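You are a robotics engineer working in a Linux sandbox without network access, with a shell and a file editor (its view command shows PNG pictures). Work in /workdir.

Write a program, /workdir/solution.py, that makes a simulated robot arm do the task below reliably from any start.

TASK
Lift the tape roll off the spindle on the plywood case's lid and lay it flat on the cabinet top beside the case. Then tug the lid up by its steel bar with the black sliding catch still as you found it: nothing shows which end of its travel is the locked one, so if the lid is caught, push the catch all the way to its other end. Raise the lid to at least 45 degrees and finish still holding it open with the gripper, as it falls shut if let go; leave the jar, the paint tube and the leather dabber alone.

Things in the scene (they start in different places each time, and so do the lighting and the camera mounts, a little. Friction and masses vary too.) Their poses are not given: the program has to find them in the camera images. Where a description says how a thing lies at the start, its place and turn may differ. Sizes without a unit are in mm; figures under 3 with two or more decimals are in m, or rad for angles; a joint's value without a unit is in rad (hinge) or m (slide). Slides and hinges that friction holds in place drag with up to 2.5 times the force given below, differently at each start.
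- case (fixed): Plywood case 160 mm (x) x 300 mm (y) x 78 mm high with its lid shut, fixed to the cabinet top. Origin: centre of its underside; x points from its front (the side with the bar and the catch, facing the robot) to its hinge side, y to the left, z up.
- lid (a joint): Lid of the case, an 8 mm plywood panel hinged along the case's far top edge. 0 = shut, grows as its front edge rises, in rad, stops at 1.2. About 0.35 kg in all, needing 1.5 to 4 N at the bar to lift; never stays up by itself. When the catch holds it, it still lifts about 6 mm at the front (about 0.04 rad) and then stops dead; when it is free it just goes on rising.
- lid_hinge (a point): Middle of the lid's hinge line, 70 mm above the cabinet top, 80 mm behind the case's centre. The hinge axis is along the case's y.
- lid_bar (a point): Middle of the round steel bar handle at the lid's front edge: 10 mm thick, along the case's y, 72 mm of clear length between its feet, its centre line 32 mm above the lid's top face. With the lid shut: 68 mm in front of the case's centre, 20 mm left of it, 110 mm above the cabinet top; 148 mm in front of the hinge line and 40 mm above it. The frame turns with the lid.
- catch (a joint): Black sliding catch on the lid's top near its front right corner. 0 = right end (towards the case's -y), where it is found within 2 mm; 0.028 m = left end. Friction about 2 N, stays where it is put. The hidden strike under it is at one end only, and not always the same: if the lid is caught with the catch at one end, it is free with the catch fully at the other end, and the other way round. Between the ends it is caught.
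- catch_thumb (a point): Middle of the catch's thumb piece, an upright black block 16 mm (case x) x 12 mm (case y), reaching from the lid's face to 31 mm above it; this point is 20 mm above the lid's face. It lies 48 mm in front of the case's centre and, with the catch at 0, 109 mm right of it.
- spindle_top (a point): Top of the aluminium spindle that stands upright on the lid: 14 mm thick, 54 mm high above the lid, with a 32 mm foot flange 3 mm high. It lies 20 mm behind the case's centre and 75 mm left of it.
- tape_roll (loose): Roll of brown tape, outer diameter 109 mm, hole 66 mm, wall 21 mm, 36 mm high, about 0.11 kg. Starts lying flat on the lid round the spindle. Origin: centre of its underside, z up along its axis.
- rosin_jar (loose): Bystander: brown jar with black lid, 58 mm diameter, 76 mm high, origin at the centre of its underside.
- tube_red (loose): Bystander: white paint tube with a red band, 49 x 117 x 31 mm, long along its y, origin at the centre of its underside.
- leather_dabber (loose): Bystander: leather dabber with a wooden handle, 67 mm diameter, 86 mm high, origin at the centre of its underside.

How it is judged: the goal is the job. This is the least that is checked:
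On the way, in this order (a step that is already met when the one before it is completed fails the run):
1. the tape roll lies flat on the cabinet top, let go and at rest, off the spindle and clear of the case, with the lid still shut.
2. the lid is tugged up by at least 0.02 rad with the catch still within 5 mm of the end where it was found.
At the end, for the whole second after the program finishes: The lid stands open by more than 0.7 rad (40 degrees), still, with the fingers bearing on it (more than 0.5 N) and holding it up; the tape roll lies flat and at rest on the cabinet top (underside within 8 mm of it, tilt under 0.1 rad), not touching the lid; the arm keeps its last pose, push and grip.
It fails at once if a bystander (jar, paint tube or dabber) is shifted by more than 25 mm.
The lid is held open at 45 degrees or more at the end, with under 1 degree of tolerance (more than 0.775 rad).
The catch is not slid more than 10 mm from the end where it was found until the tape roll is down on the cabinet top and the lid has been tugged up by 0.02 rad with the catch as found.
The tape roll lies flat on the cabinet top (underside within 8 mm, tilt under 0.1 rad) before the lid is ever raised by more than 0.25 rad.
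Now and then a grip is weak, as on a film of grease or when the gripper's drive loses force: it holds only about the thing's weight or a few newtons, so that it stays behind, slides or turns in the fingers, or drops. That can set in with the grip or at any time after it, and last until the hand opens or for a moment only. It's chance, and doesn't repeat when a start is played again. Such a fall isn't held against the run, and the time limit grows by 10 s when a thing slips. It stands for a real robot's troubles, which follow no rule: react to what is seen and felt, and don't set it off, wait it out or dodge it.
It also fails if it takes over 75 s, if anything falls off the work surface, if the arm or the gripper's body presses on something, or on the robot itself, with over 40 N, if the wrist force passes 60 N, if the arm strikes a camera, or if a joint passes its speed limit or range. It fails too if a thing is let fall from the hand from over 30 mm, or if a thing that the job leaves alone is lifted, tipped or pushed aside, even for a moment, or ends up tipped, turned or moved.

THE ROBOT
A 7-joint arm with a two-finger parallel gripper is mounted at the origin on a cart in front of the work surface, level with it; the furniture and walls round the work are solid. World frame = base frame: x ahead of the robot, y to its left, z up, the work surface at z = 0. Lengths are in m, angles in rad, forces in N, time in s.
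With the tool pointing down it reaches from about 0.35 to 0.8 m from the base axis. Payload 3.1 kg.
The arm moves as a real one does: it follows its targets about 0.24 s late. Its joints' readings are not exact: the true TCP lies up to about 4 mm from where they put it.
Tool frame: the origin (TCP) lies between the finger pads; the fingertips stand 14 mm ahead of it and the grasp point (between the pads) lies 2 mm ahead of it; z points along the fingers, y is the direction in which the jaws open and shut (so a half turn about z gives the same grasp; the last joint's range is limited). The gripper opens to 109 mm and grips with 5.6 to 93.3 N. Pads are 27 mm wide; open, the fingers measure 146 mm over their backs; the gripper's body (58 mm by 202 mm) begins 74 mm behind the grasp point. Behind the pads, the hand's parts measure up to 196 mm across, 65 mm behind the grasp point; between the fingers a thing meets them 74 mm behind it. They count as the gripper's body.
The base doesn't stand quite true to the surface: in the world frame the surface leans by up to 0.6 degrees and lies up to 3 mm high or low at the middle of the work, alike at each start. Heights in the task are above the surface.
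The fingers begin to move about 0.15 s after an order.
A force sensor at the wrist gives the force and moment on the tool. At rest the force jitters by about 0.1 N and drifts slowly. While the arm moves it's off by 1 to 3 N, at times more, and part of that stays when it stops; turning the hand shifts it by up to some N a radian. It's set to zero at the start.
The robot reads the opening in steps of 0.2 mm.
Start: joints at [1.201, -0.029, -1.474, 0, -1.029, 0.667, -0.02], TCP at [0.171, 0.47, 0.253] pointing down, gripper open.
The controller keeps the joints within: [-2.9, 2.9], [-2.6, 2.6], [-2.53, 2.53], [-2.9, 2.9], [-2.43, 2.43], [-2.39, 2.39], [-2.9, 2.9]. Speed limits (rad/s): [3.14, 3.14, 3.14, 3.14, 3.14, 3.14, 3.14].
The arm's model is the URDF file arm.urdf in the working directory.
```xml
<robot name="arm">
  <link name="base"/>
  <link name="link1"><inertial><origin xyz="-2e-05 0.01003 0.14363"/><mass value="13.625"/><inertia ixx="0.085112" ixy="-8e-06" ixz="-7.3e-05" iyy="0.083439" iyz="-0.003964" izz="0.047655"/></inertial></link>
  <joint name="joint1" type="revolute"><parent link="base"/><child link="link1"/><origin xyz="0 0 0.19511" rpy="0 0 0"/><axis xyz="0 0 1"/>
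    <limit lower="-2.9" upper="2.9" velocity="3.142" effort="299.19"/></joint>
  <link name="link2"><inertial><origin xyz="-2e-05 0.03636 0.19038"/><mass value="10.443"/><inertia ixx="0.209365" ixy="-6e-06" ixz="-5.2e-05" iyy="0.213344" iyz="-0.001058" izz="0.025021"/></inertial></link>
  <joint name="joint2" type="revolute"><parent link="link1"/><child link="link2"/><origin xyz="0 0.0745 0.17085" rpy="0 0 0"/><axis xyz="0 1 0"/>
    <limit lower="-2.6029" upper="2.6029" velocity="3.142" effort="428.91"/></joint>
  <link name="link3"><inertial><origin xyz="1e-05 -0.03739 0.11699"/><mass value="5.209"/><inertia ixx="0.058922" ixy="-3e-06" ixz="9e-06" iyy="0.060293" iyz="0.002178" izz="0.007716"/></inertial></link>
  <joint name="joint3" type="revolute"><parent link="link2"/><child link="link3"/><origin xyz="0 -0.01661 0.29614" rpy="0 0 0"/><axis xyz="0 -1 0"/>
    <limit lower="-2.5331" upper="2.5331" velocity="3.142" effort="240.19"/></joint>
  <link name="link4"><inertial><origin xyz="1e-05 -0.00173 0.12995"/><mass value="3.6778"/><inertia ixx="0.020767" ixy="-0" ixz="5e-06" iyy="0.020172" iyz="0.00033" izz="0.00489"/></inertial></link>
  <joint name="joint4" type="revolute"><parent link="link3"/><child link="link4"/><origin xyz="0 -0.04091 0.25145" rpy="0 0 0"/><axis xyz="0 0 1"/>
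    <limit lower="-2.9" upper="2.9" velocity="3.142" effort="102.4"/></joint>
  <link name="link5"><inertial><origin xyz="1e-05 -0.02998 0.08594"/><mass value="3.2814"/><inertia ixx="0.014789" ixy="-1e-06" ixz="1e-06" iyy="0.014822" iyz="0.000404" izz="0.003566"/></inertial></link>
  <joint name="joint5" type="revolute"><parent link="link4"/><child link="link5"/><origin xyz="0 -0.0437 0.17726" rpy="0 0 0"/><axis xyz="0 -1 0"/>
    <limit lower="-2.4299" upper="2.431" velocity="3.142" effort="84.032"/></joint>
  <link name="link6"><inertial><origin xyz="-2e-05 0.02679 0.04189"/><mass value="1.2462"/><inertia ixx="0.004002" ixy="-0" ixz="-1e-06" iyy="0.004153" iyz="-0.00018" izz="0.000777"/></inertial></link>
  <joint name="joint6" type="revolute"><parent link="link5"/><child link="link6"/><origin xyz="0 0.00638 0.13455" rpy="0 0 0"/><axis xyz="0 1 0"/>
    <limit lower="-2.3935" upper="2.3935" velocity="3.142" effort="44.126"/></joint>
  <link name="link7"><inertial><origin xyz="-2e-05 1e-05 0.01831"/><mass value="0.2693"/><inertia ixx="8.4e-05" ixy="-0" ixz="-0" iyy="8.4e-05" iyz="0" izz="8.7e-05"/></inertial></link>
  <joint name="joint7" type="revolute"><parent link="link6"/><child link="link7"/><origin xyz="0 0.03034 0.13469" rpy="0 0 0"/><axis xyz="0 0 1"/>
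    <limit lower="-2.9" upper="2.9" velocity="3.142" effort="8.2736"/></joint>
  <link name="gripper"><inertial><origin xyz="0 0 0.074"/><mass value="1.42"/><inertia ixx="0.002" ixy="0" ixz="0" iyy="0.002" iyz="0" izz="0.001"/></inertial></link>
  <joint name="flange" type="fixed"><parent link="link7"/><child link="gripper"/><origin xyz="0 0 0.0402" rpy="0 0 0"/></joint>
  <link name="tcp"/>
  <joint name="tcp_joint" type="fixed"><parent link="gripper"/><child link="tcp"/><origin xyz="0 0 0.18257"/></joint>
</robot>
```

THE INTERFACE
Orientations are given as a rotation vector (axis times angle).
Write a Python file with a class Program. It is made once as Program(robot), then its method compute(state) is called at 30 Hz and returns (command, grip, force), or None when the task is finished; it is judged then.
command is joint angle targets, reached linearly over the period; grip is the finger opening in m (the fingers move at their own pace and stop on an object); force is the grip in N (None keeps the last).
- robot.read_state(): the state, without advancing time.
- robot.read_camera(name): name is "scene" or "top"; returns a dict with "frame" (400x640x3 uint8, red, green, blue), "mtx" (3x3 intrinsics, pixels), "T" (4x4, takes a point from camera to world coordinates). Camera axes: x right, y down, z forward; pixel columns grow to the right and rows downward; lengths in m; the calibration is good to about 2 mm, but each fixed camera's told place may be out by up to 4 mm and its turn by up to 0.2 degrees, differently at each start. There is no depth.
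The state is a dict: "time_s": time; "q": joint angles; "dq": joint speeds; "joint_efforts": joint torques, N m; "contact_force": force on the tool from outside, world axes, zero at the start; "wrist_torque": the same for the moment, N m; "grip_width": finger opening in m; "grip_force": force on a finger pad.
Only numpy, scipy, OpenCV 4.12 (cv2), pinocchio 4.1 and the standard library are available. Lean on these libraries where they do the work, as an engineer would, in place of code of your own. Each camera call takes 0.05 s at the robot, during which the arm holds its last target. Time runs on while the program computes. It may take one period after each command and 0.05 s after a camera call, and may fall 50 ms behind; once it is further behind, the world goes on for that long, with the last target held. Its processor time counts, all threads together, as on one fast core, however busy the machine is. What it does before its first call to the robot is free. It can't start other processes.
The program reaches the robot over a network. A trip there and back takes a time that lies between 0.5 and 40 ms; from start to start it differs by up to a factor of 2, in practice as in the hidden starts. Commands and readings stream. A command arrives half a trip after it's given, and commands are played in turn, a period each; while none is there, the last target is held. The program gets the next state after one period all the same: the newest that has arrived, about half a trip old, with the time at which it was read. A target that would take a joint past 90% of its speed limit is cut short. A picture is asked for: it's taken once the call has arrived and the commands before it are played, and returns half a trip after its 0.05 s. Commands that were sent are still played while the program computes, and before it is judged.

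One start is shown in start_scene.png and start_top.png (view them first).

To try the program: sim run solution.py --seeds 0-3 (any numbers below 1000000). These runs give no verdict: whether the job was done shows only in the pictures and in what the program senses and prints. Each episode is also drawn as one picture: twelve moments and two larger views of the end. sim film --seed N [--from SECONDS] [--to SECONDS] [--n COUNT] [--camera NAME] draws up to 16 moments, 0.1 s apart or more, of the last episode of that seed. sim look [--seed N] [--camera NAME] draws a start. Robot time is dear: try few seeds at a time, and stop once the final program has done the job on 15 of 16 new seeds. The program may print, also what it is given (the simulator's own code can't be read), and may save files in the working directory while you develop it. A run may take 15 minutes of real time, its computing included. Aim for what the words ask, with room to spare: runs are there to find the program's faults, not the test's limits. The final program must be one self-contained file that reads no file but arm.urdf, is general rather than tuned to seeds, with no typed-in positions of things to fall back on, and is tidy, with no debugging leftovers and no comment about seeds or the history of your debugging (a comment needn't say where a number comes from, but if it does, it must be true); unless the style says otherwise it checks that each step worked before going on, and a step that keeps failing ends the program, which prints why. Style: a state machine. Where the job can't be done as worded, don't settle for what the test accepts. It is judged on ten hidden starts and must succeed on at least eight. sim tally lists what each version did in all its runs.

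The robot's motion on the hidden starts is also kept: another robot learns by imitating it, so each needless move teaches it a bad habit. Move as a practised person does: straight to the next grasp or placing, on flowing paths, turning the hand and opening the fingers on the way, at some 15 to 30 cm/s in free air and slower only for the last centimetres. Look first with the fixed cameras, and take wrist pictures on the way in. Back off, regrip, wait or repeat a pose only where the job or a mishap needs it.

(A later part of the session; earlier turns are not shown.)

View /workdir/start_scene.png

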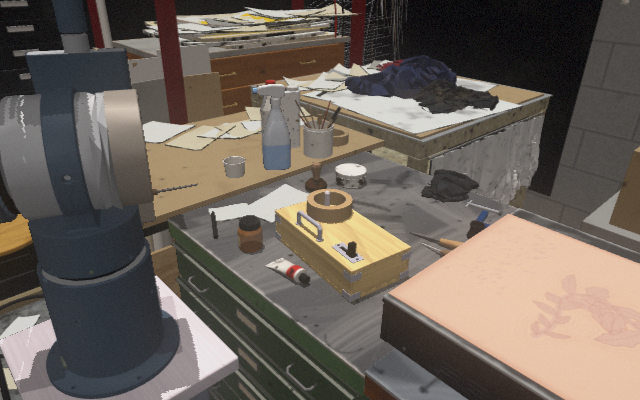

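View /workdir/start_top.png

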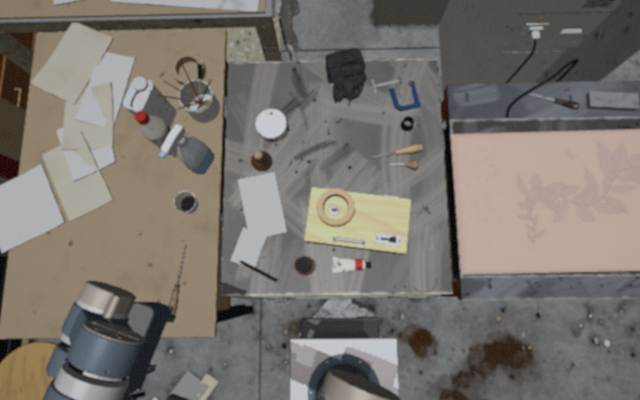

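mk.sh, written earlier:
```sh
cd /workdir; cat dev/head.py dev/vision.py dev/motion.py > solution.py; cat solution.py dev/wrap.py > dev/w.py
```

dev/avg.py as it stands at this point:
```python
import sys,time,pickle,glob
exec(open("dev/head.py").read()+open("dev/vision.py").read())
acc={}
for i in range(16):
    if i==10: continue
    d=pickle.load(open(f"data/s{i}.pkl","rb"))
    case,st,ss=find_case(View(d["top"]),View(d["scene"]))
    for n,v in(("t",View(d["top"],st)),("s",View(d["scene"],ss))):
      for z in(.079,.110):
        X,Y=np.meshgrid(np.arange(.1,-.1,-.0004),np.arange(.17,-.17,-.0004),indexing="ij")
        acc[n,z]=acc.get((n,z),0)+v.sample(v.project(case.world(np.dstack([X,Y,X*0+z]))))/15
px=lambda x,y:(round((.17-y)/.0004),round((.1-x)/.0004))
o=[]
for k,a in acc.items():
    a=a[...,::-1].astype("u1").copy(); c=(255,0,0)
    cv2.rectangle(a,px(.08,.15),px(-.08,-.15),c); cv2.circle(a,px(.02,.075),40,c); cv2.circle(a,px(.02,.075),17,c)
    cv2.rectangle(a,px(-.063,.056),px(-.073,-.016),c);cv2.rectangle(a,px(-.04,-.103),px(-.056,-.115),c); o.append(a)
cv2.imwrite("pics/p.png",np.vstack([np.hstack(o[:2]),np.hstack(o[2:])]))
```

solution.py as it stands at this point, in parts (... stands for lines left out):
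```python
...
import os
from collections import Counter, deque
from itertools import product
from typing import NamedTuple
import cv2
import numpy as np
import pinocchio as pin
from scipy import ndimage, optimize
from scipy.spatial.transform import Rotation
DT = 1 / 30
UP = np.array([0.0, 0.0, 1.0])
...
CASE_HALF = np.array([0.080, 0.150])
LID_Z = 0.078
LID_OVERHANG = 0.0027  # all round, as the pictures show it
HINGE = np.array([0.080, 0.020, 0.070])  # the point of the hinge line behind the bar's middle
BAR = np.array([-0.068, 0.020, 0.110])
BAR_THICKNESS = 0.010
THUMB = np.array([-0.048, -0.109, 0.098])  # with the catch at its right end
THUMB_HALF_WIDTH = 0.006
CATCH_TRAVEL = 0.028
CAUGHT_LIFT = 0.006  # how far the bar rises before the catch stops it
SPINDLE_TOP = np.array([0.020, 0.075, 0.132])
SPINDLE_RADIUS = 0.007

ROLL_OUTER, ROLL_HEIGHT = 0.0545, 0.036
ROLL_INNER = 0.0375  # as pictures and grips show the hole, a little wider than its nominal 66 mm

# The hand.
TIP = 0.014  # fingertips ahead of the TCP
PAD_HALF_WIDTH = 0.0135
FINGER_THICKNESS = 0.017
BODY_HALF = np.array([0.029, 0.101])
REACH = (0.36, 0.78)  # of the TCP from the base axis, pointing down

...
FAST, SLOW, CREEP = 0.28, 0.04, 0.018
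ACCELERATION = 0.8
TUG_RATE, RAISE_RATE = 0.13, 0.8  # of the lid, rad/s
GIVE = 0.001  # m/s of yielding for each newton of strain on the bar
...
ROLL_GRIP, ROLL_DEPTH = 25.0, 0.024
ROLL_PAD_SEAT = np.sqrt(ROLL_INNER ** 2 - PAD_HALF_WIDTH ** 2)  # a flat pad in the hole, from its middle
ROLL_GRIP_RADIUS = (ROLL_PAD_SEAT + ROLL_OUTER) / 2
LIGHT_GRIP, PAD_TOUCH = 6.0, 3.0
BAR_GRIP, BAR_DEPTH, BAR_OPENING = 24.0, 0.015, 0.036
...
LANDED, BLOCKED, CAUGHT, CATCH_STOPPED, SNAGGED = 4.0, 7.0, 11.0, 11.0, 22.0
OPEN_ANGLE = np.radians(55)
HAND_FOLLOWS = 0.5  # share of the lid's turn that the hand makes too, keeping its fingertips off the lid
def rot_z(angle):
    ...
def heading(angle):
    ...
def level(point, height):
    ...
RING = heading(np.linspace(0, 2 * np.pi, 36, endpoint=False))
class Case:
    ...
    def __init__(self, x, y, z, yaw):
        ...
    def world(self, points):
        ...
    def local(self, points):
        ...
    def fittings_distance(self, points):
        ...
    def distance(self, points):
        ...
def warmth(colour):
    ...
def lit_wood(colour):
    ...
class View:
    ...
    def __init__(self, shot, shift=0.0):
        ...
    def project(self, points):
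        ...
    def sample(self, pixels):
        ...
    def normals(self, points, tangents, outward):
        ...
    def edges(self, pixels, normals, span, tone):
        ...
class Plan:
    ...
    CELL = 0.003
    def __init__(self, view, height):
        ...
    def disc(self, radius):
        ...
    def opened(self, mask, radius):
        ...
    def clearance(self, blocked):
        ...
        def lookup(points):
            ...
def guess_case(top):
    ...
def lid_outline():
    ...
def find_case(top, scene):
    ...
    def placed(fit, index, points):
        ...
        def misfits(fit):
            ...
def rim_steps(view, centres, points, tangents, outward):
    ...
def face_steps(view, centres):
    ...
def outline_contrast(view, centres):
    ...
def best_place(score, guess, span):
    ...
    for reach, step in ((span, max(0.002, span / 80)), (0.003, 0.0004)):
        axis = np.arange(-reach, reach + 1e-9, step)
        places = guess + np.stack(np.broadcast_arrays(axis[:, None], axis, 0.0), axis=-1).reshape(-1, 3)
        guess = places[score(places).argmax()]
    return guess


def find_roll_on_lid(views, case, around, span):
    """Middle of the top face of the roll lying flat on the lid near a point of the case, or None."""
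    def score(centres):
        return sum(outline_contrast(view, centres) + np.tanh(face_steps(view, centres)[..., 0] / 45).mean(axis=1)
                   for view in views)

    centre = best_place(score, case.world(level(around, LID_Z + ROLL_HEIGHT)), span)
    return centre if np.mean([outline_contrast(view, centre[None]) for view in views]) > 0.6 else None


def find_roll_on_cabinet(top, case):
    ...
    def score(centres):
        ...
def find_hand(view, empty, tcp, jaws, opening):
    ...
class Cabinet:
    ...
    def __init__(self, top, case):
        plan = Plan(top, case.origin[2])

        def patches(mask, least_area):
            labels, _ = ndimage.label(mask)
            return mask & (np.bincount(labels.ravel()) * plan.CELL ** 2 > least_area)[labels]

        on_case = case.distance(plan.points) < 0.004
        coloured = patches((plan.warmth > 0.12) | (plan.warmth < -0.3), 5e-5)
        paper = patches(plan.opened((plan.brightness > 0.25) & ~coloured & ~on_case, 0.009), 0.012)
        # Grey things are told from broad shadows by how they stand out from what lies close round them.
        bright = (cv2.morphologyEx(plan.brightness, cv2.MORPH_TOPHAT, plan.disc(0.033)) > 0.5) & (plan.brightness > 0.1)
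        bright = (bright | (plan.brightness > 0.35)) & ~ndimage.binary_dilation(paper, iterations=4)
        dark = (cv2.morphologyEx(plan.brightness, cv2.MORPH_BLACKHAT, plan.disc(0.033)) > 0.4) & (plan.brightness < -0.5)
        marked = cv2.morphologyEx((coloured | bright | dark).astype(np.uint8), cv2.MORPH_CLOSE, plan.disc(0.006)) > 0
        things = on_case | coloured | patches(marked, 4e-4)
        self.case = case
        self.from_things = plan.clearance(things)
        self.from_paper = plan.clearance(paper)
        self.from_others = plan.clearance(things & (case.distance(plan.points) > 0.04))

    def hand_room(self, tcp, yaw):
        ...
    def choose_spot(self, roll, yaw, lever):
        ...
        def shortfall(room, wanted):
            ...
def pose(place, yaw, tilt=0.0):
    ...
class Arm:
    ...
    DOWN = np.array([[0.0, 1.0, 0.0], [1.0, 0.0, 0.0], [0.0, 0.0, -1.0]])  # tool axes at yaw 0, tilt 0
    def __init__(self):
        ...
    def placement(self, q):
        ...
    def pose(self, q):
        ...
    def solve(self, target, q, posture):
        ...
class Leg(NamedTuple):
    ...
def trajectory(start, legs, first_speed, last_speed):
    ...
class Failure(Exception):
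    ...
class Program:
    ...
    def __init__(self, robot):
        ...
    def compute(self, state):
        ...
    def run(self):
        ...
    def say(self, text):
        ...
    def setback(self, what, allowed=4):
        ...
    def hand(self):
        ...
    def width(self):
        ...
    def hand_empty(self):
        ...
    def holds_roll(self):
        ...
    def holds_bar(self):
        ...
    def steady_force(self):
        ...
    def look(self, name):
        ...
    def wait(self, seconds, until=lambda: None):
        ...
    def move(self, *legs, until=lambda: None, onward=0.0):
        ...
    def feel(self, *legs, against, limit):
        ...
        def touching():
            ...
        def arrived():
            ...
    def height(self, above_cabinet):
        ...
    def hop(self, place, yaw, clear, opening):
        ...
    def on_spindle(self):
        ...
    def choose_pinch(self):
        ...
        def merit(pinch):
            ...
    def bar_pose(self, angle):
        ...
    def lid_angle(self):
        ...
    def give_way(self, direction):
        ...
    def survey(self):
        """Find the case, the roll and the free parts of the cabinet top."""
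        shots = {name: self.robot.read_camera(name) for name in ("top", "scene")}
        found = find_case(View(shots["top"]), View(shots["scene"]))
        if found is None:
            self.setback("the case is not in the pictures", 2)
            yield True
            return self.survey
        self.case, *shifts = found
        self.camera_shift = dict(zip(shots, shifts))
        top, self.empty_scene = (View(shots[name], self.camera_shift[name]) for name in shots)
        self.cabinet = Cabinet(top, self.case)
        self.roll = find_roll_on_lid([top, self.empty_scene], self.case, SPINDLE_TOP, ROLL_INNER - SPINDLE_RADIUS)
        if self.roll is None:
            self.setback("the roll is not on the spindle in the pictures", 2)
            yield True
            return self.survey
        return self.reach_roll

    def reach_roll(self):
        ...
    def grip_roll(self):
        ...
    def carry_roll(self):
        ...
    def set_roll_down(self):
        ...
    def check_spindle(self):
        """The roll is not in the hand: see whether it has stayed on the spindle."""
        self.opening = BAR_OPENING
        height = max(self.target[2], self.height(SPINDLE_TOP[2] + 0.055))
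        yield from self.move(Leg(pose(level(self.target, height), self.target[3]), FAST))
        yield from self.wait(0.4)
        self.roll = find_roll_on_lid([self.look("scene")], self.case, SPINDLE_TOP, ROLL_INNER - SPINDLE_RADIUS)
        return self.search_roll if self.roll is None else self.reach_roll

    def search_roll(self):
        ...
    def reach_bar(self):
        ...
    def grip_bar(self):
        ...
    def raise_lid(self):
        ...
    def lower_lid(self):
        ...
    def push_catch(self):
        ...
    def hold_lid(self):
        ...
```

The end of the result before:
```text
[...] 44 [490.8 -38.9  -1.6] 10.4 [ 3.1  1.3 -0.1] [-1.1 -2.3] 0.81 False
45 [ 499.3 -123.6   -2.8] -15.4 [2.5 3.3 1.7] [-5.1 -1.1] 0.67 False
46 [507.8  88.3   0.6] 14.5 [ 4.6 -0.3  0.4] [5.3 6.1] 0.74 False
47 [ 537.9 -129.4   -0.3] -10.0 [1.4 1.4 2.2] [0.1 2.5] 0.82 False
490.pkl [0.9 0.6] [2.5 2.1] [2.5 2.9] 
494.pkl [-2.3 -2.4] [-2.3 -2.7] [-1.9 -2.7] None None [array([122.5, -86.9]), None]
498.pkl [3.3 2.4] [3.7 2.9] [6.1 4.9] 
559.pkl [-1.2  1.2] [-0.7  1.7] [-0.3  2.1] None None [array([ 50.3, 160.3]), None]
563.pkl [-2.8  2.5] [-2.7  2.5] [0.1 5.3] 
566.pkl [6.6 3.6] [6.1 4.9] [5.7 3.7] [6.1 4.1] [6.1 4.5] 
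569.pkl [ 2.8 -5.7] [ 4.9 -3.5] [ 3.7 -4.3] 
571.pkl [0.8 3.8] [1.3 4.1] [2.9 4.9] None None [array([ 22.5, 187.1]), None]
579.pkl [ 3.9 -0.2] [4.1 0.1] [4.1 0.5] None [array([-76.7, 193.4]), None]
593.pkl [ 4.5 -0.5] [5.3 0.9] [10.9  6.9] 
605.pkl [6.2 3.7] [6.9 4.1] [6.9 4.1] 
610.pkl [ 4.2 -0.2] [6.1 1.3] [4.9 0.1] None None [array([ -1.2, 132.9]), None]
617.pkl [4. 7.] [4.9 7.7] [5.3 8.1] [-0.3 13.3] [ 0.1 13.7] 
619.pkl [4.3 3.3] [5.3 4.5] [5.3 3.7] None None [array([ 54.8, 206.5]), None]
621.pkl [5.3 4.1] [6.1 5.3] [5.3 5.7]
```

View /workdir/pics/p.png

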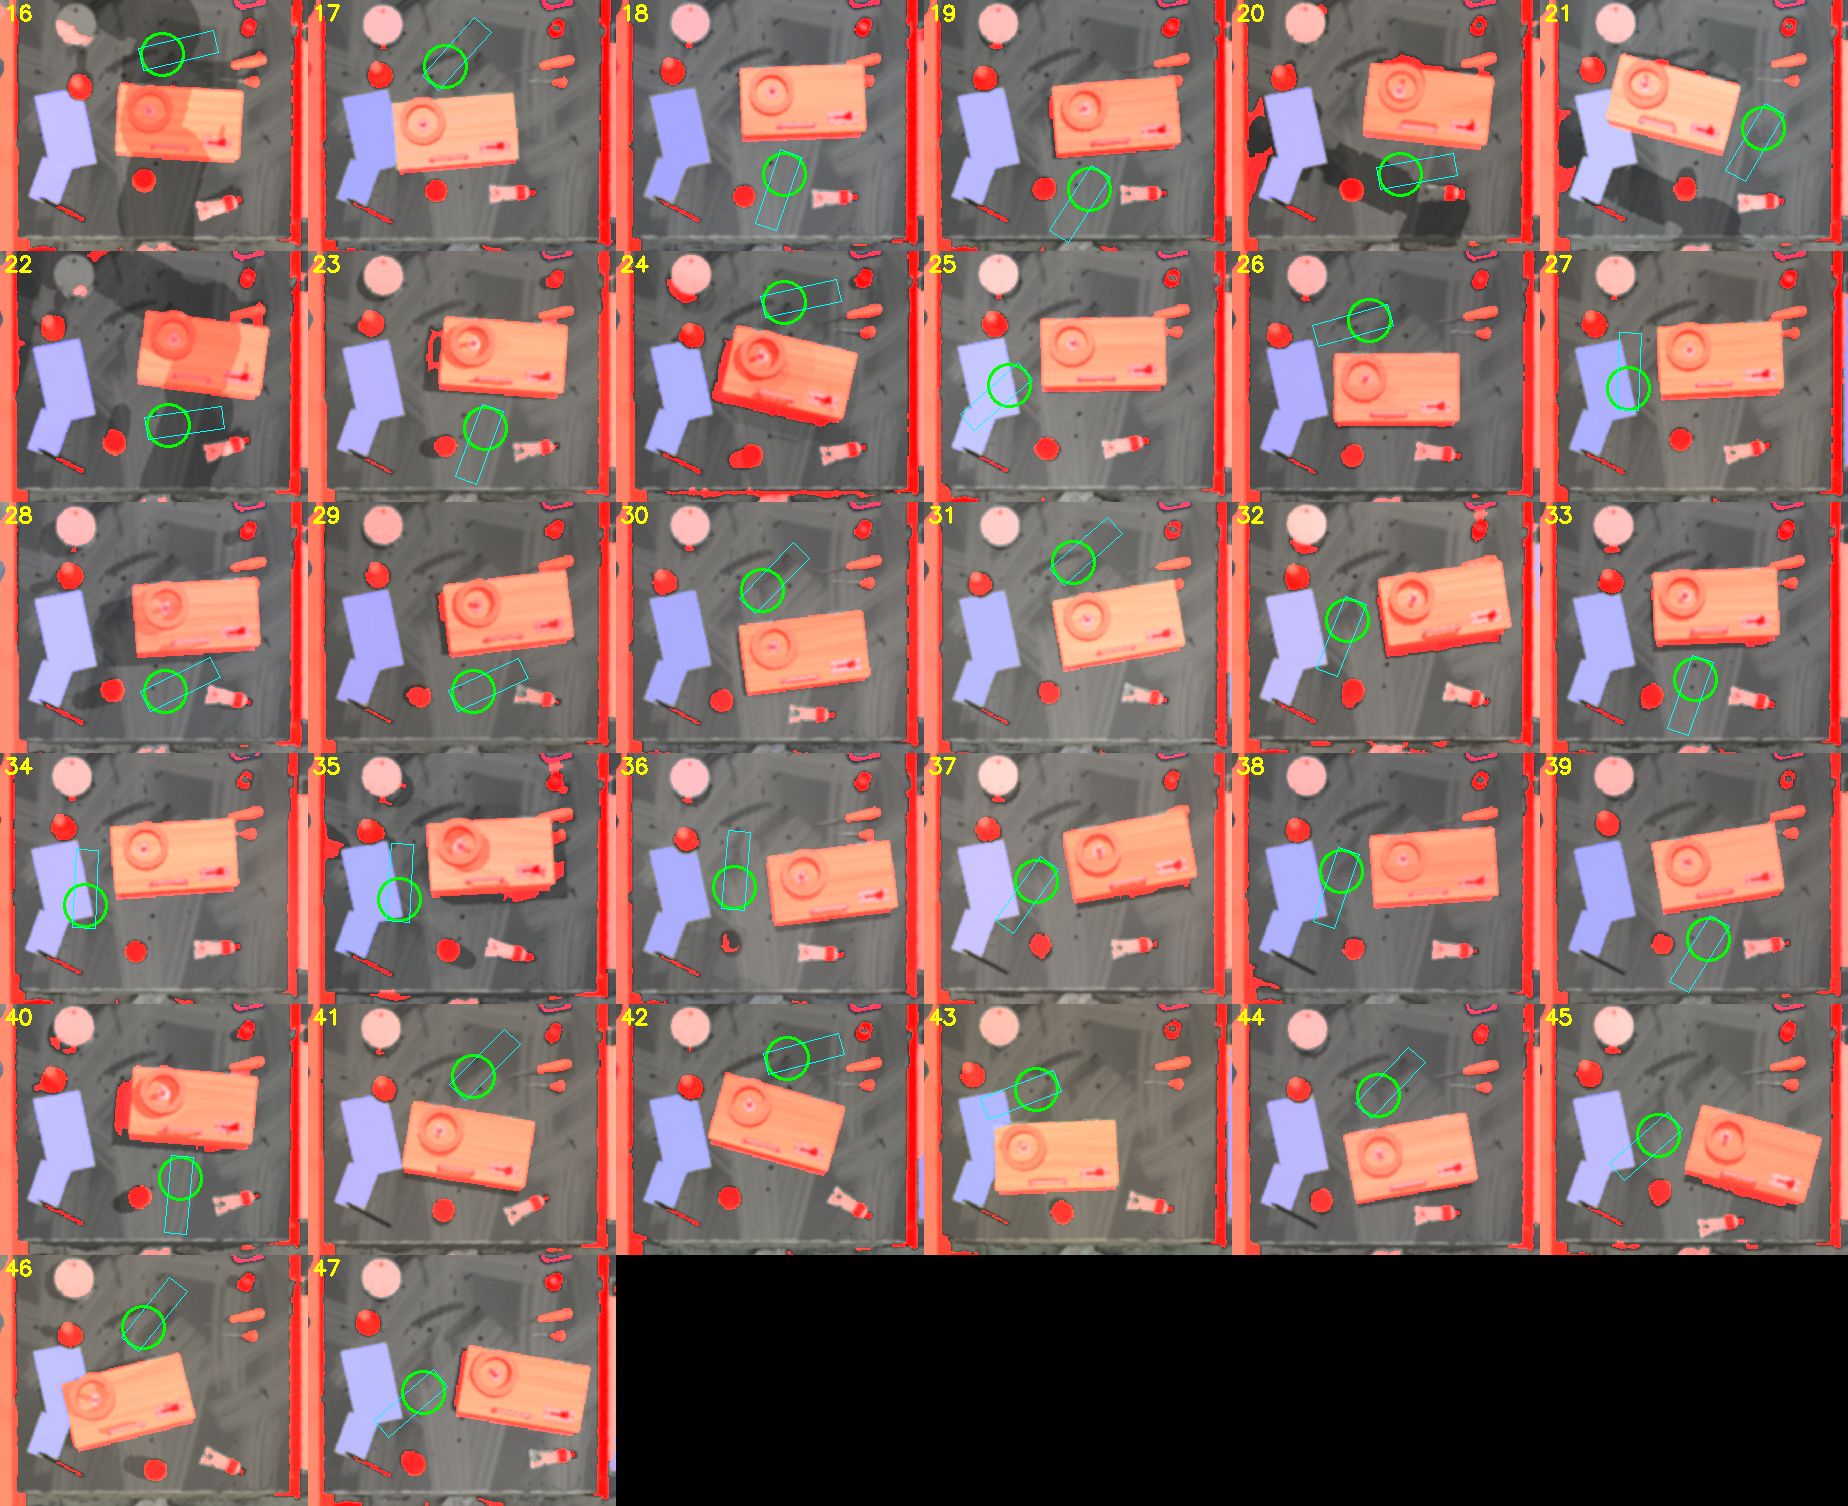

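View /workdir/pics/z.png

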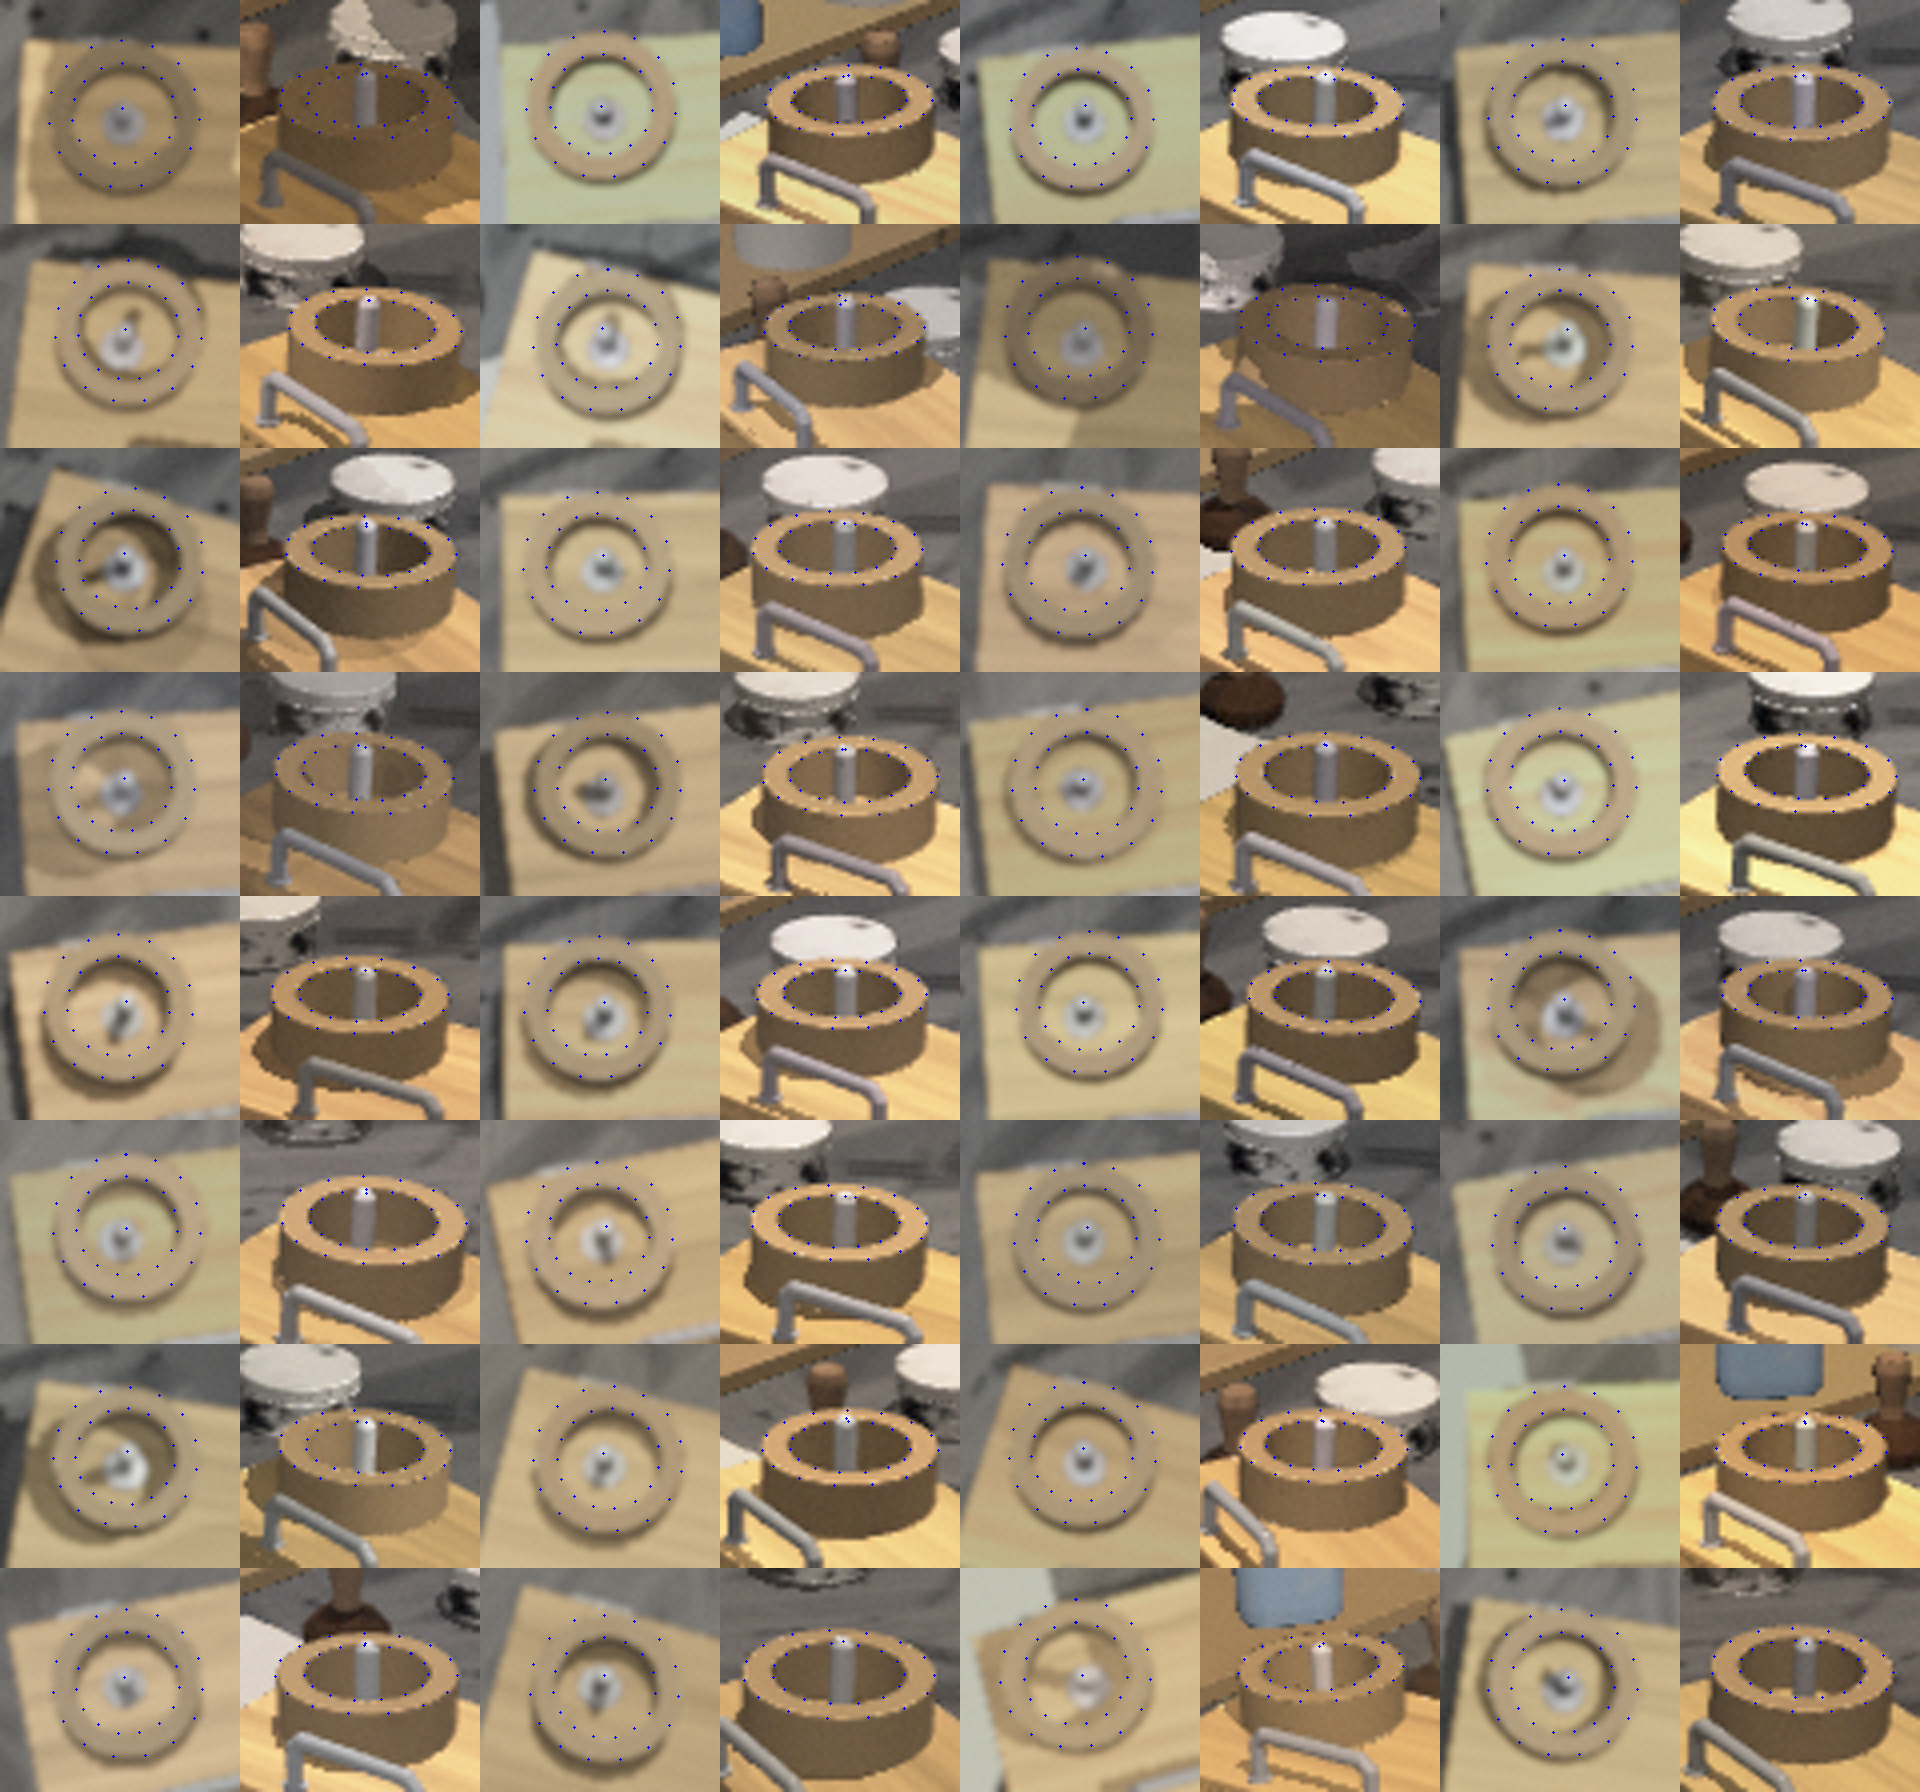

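```bash
cd /workdir; python - <<'E'
s=open("dev/vision.py").read()
def rep(a,b):
    global s
    assert a in s,a
    s=s.replace(a,b)
a=s.index("        bright = (cv2.morph"); b=s.index("        marked =")
s=s[:a]+'''        lighter, darker = (cv2.morphologyEx(plan.brightness, operation, plan.disc(0.033))
                           for operation in (cv2.MORPH_TOPHAT, cv2.MORPH_BLACKHAT))
        bright = plan.opened(lighter > 0.3, 0.009) | (plan.brightness > 0.35)
        bright &= ~ndimage.binary_dilation(paper, iterations=4)
        dark = plan.opened(darker > 0.25, 0.015) | (darker > 0.4) & (plan.brightness < -0.5)
'''+s[b:]
rep("def find_roll_on_lid(views, case, around, span):","def find_roll_on_lid(views, case, around, span, least_contrast=0.6):")
rep("for view in views]) > 0.6 else","for view in views]) > least_contrast else")
open("dev/vision.py","w").write(s)
s=open("dev/motion.py").read()
rep("find_roll_on_lid([top, self.empty_scene], self.case, SPINDLE_TOP, ROLL_INNER - SPINDLE_RADIUS)","find_roll_on_lid([top, self.empty_scene], self.case, SPINDLE_TOP, ROLL_PLAY, least_contrast=0.5)")
rep("SPINDLE_TOP, ROLL_INNER - SPINDLE_RADIUS)","SPINDLE_TOP, ROLL_PLAY)")
open("dev/motion.py","w").write(s)
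h=open("dev/head.py").read().replace("nominal 66 mm\n","nominal 66 mm\nROLL_PLAY = ROLL_INNER - SPINDLE_RADIUS  # how far off-centre it can lie round the spindle\n");open("dev/head.py","w").write(h)
E
sh dev/mk.sh; awk 'length>120' solution.py; OPENBLAS_NUM_THREADS=1 python dev/tv.py 0 48 | awk '{print $NF}' | sort | uniq -c;  sim run dev/w.py --seeds 110-111
```

View /workdir/pics/p.png

```text
     48 False
seed 110: ran (25.17 s, 0.5 s of it while the program computed)
  peaks (forces smoothed over 0.04 s; joint_speed as a share of its limit): {'wrist_N': 27.06, 'joint_speed': 0.41}
  printed:
      0.0 s  survey
      0.0 s  reach_roll
      4.9 s  grip_roll
      6.7 s  carry_roll
      9.7 s  set_roll_down
     10.8 s  reach_bar
     13.7 s  grip_bar
     14.1 s  raise_lid
     14.9 s  lower_lid
     14.9 s  the lid is caught
     15.3 s  push_catch
     18.7 s  reach_bar
     20.6 s  grip_bar
     21.0 s  raise_lid
     23.1 s  hold_lid
     23.8 s  done: the lid is held open at 54 degrees
    /workdir/data/log_613.pkl
seed 111: ran (24.07 s, 0.2 s of it while the program computed)
  peaks (forces smoothed over 0.04 s; joint_speed as a share of its limit): {'wrist_N': 19.99, 'joint_speed': 0.35}
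  printed:
      0.0 s  survey
      0.0 s  reach_roll
      4.5 s  grip_roll
      6.2 s  carry_roll
      8.6 s  set_roll_down
      9.6 s  reach_bar
     12.7 s  grip_bar
     13.1 s  raise_lid
     13.7 s  lower_lid
     13.7 s  the lid is caught
     14.1 s  push_catch
     17.6 s  reach_bar
     19.5 s  grip_bar
     19.9 s  raise_lid
     22.0 s  hold_lid
     22.7 s  done: the lid is held open at 53 degrees
    /workdir/data/log_569.pkl
seed 110 drawn, picture: /workdir/pics/film_85_110.png
seed 111 drawn, picture: /workdir/pics/film_85_111.png
2 run
```

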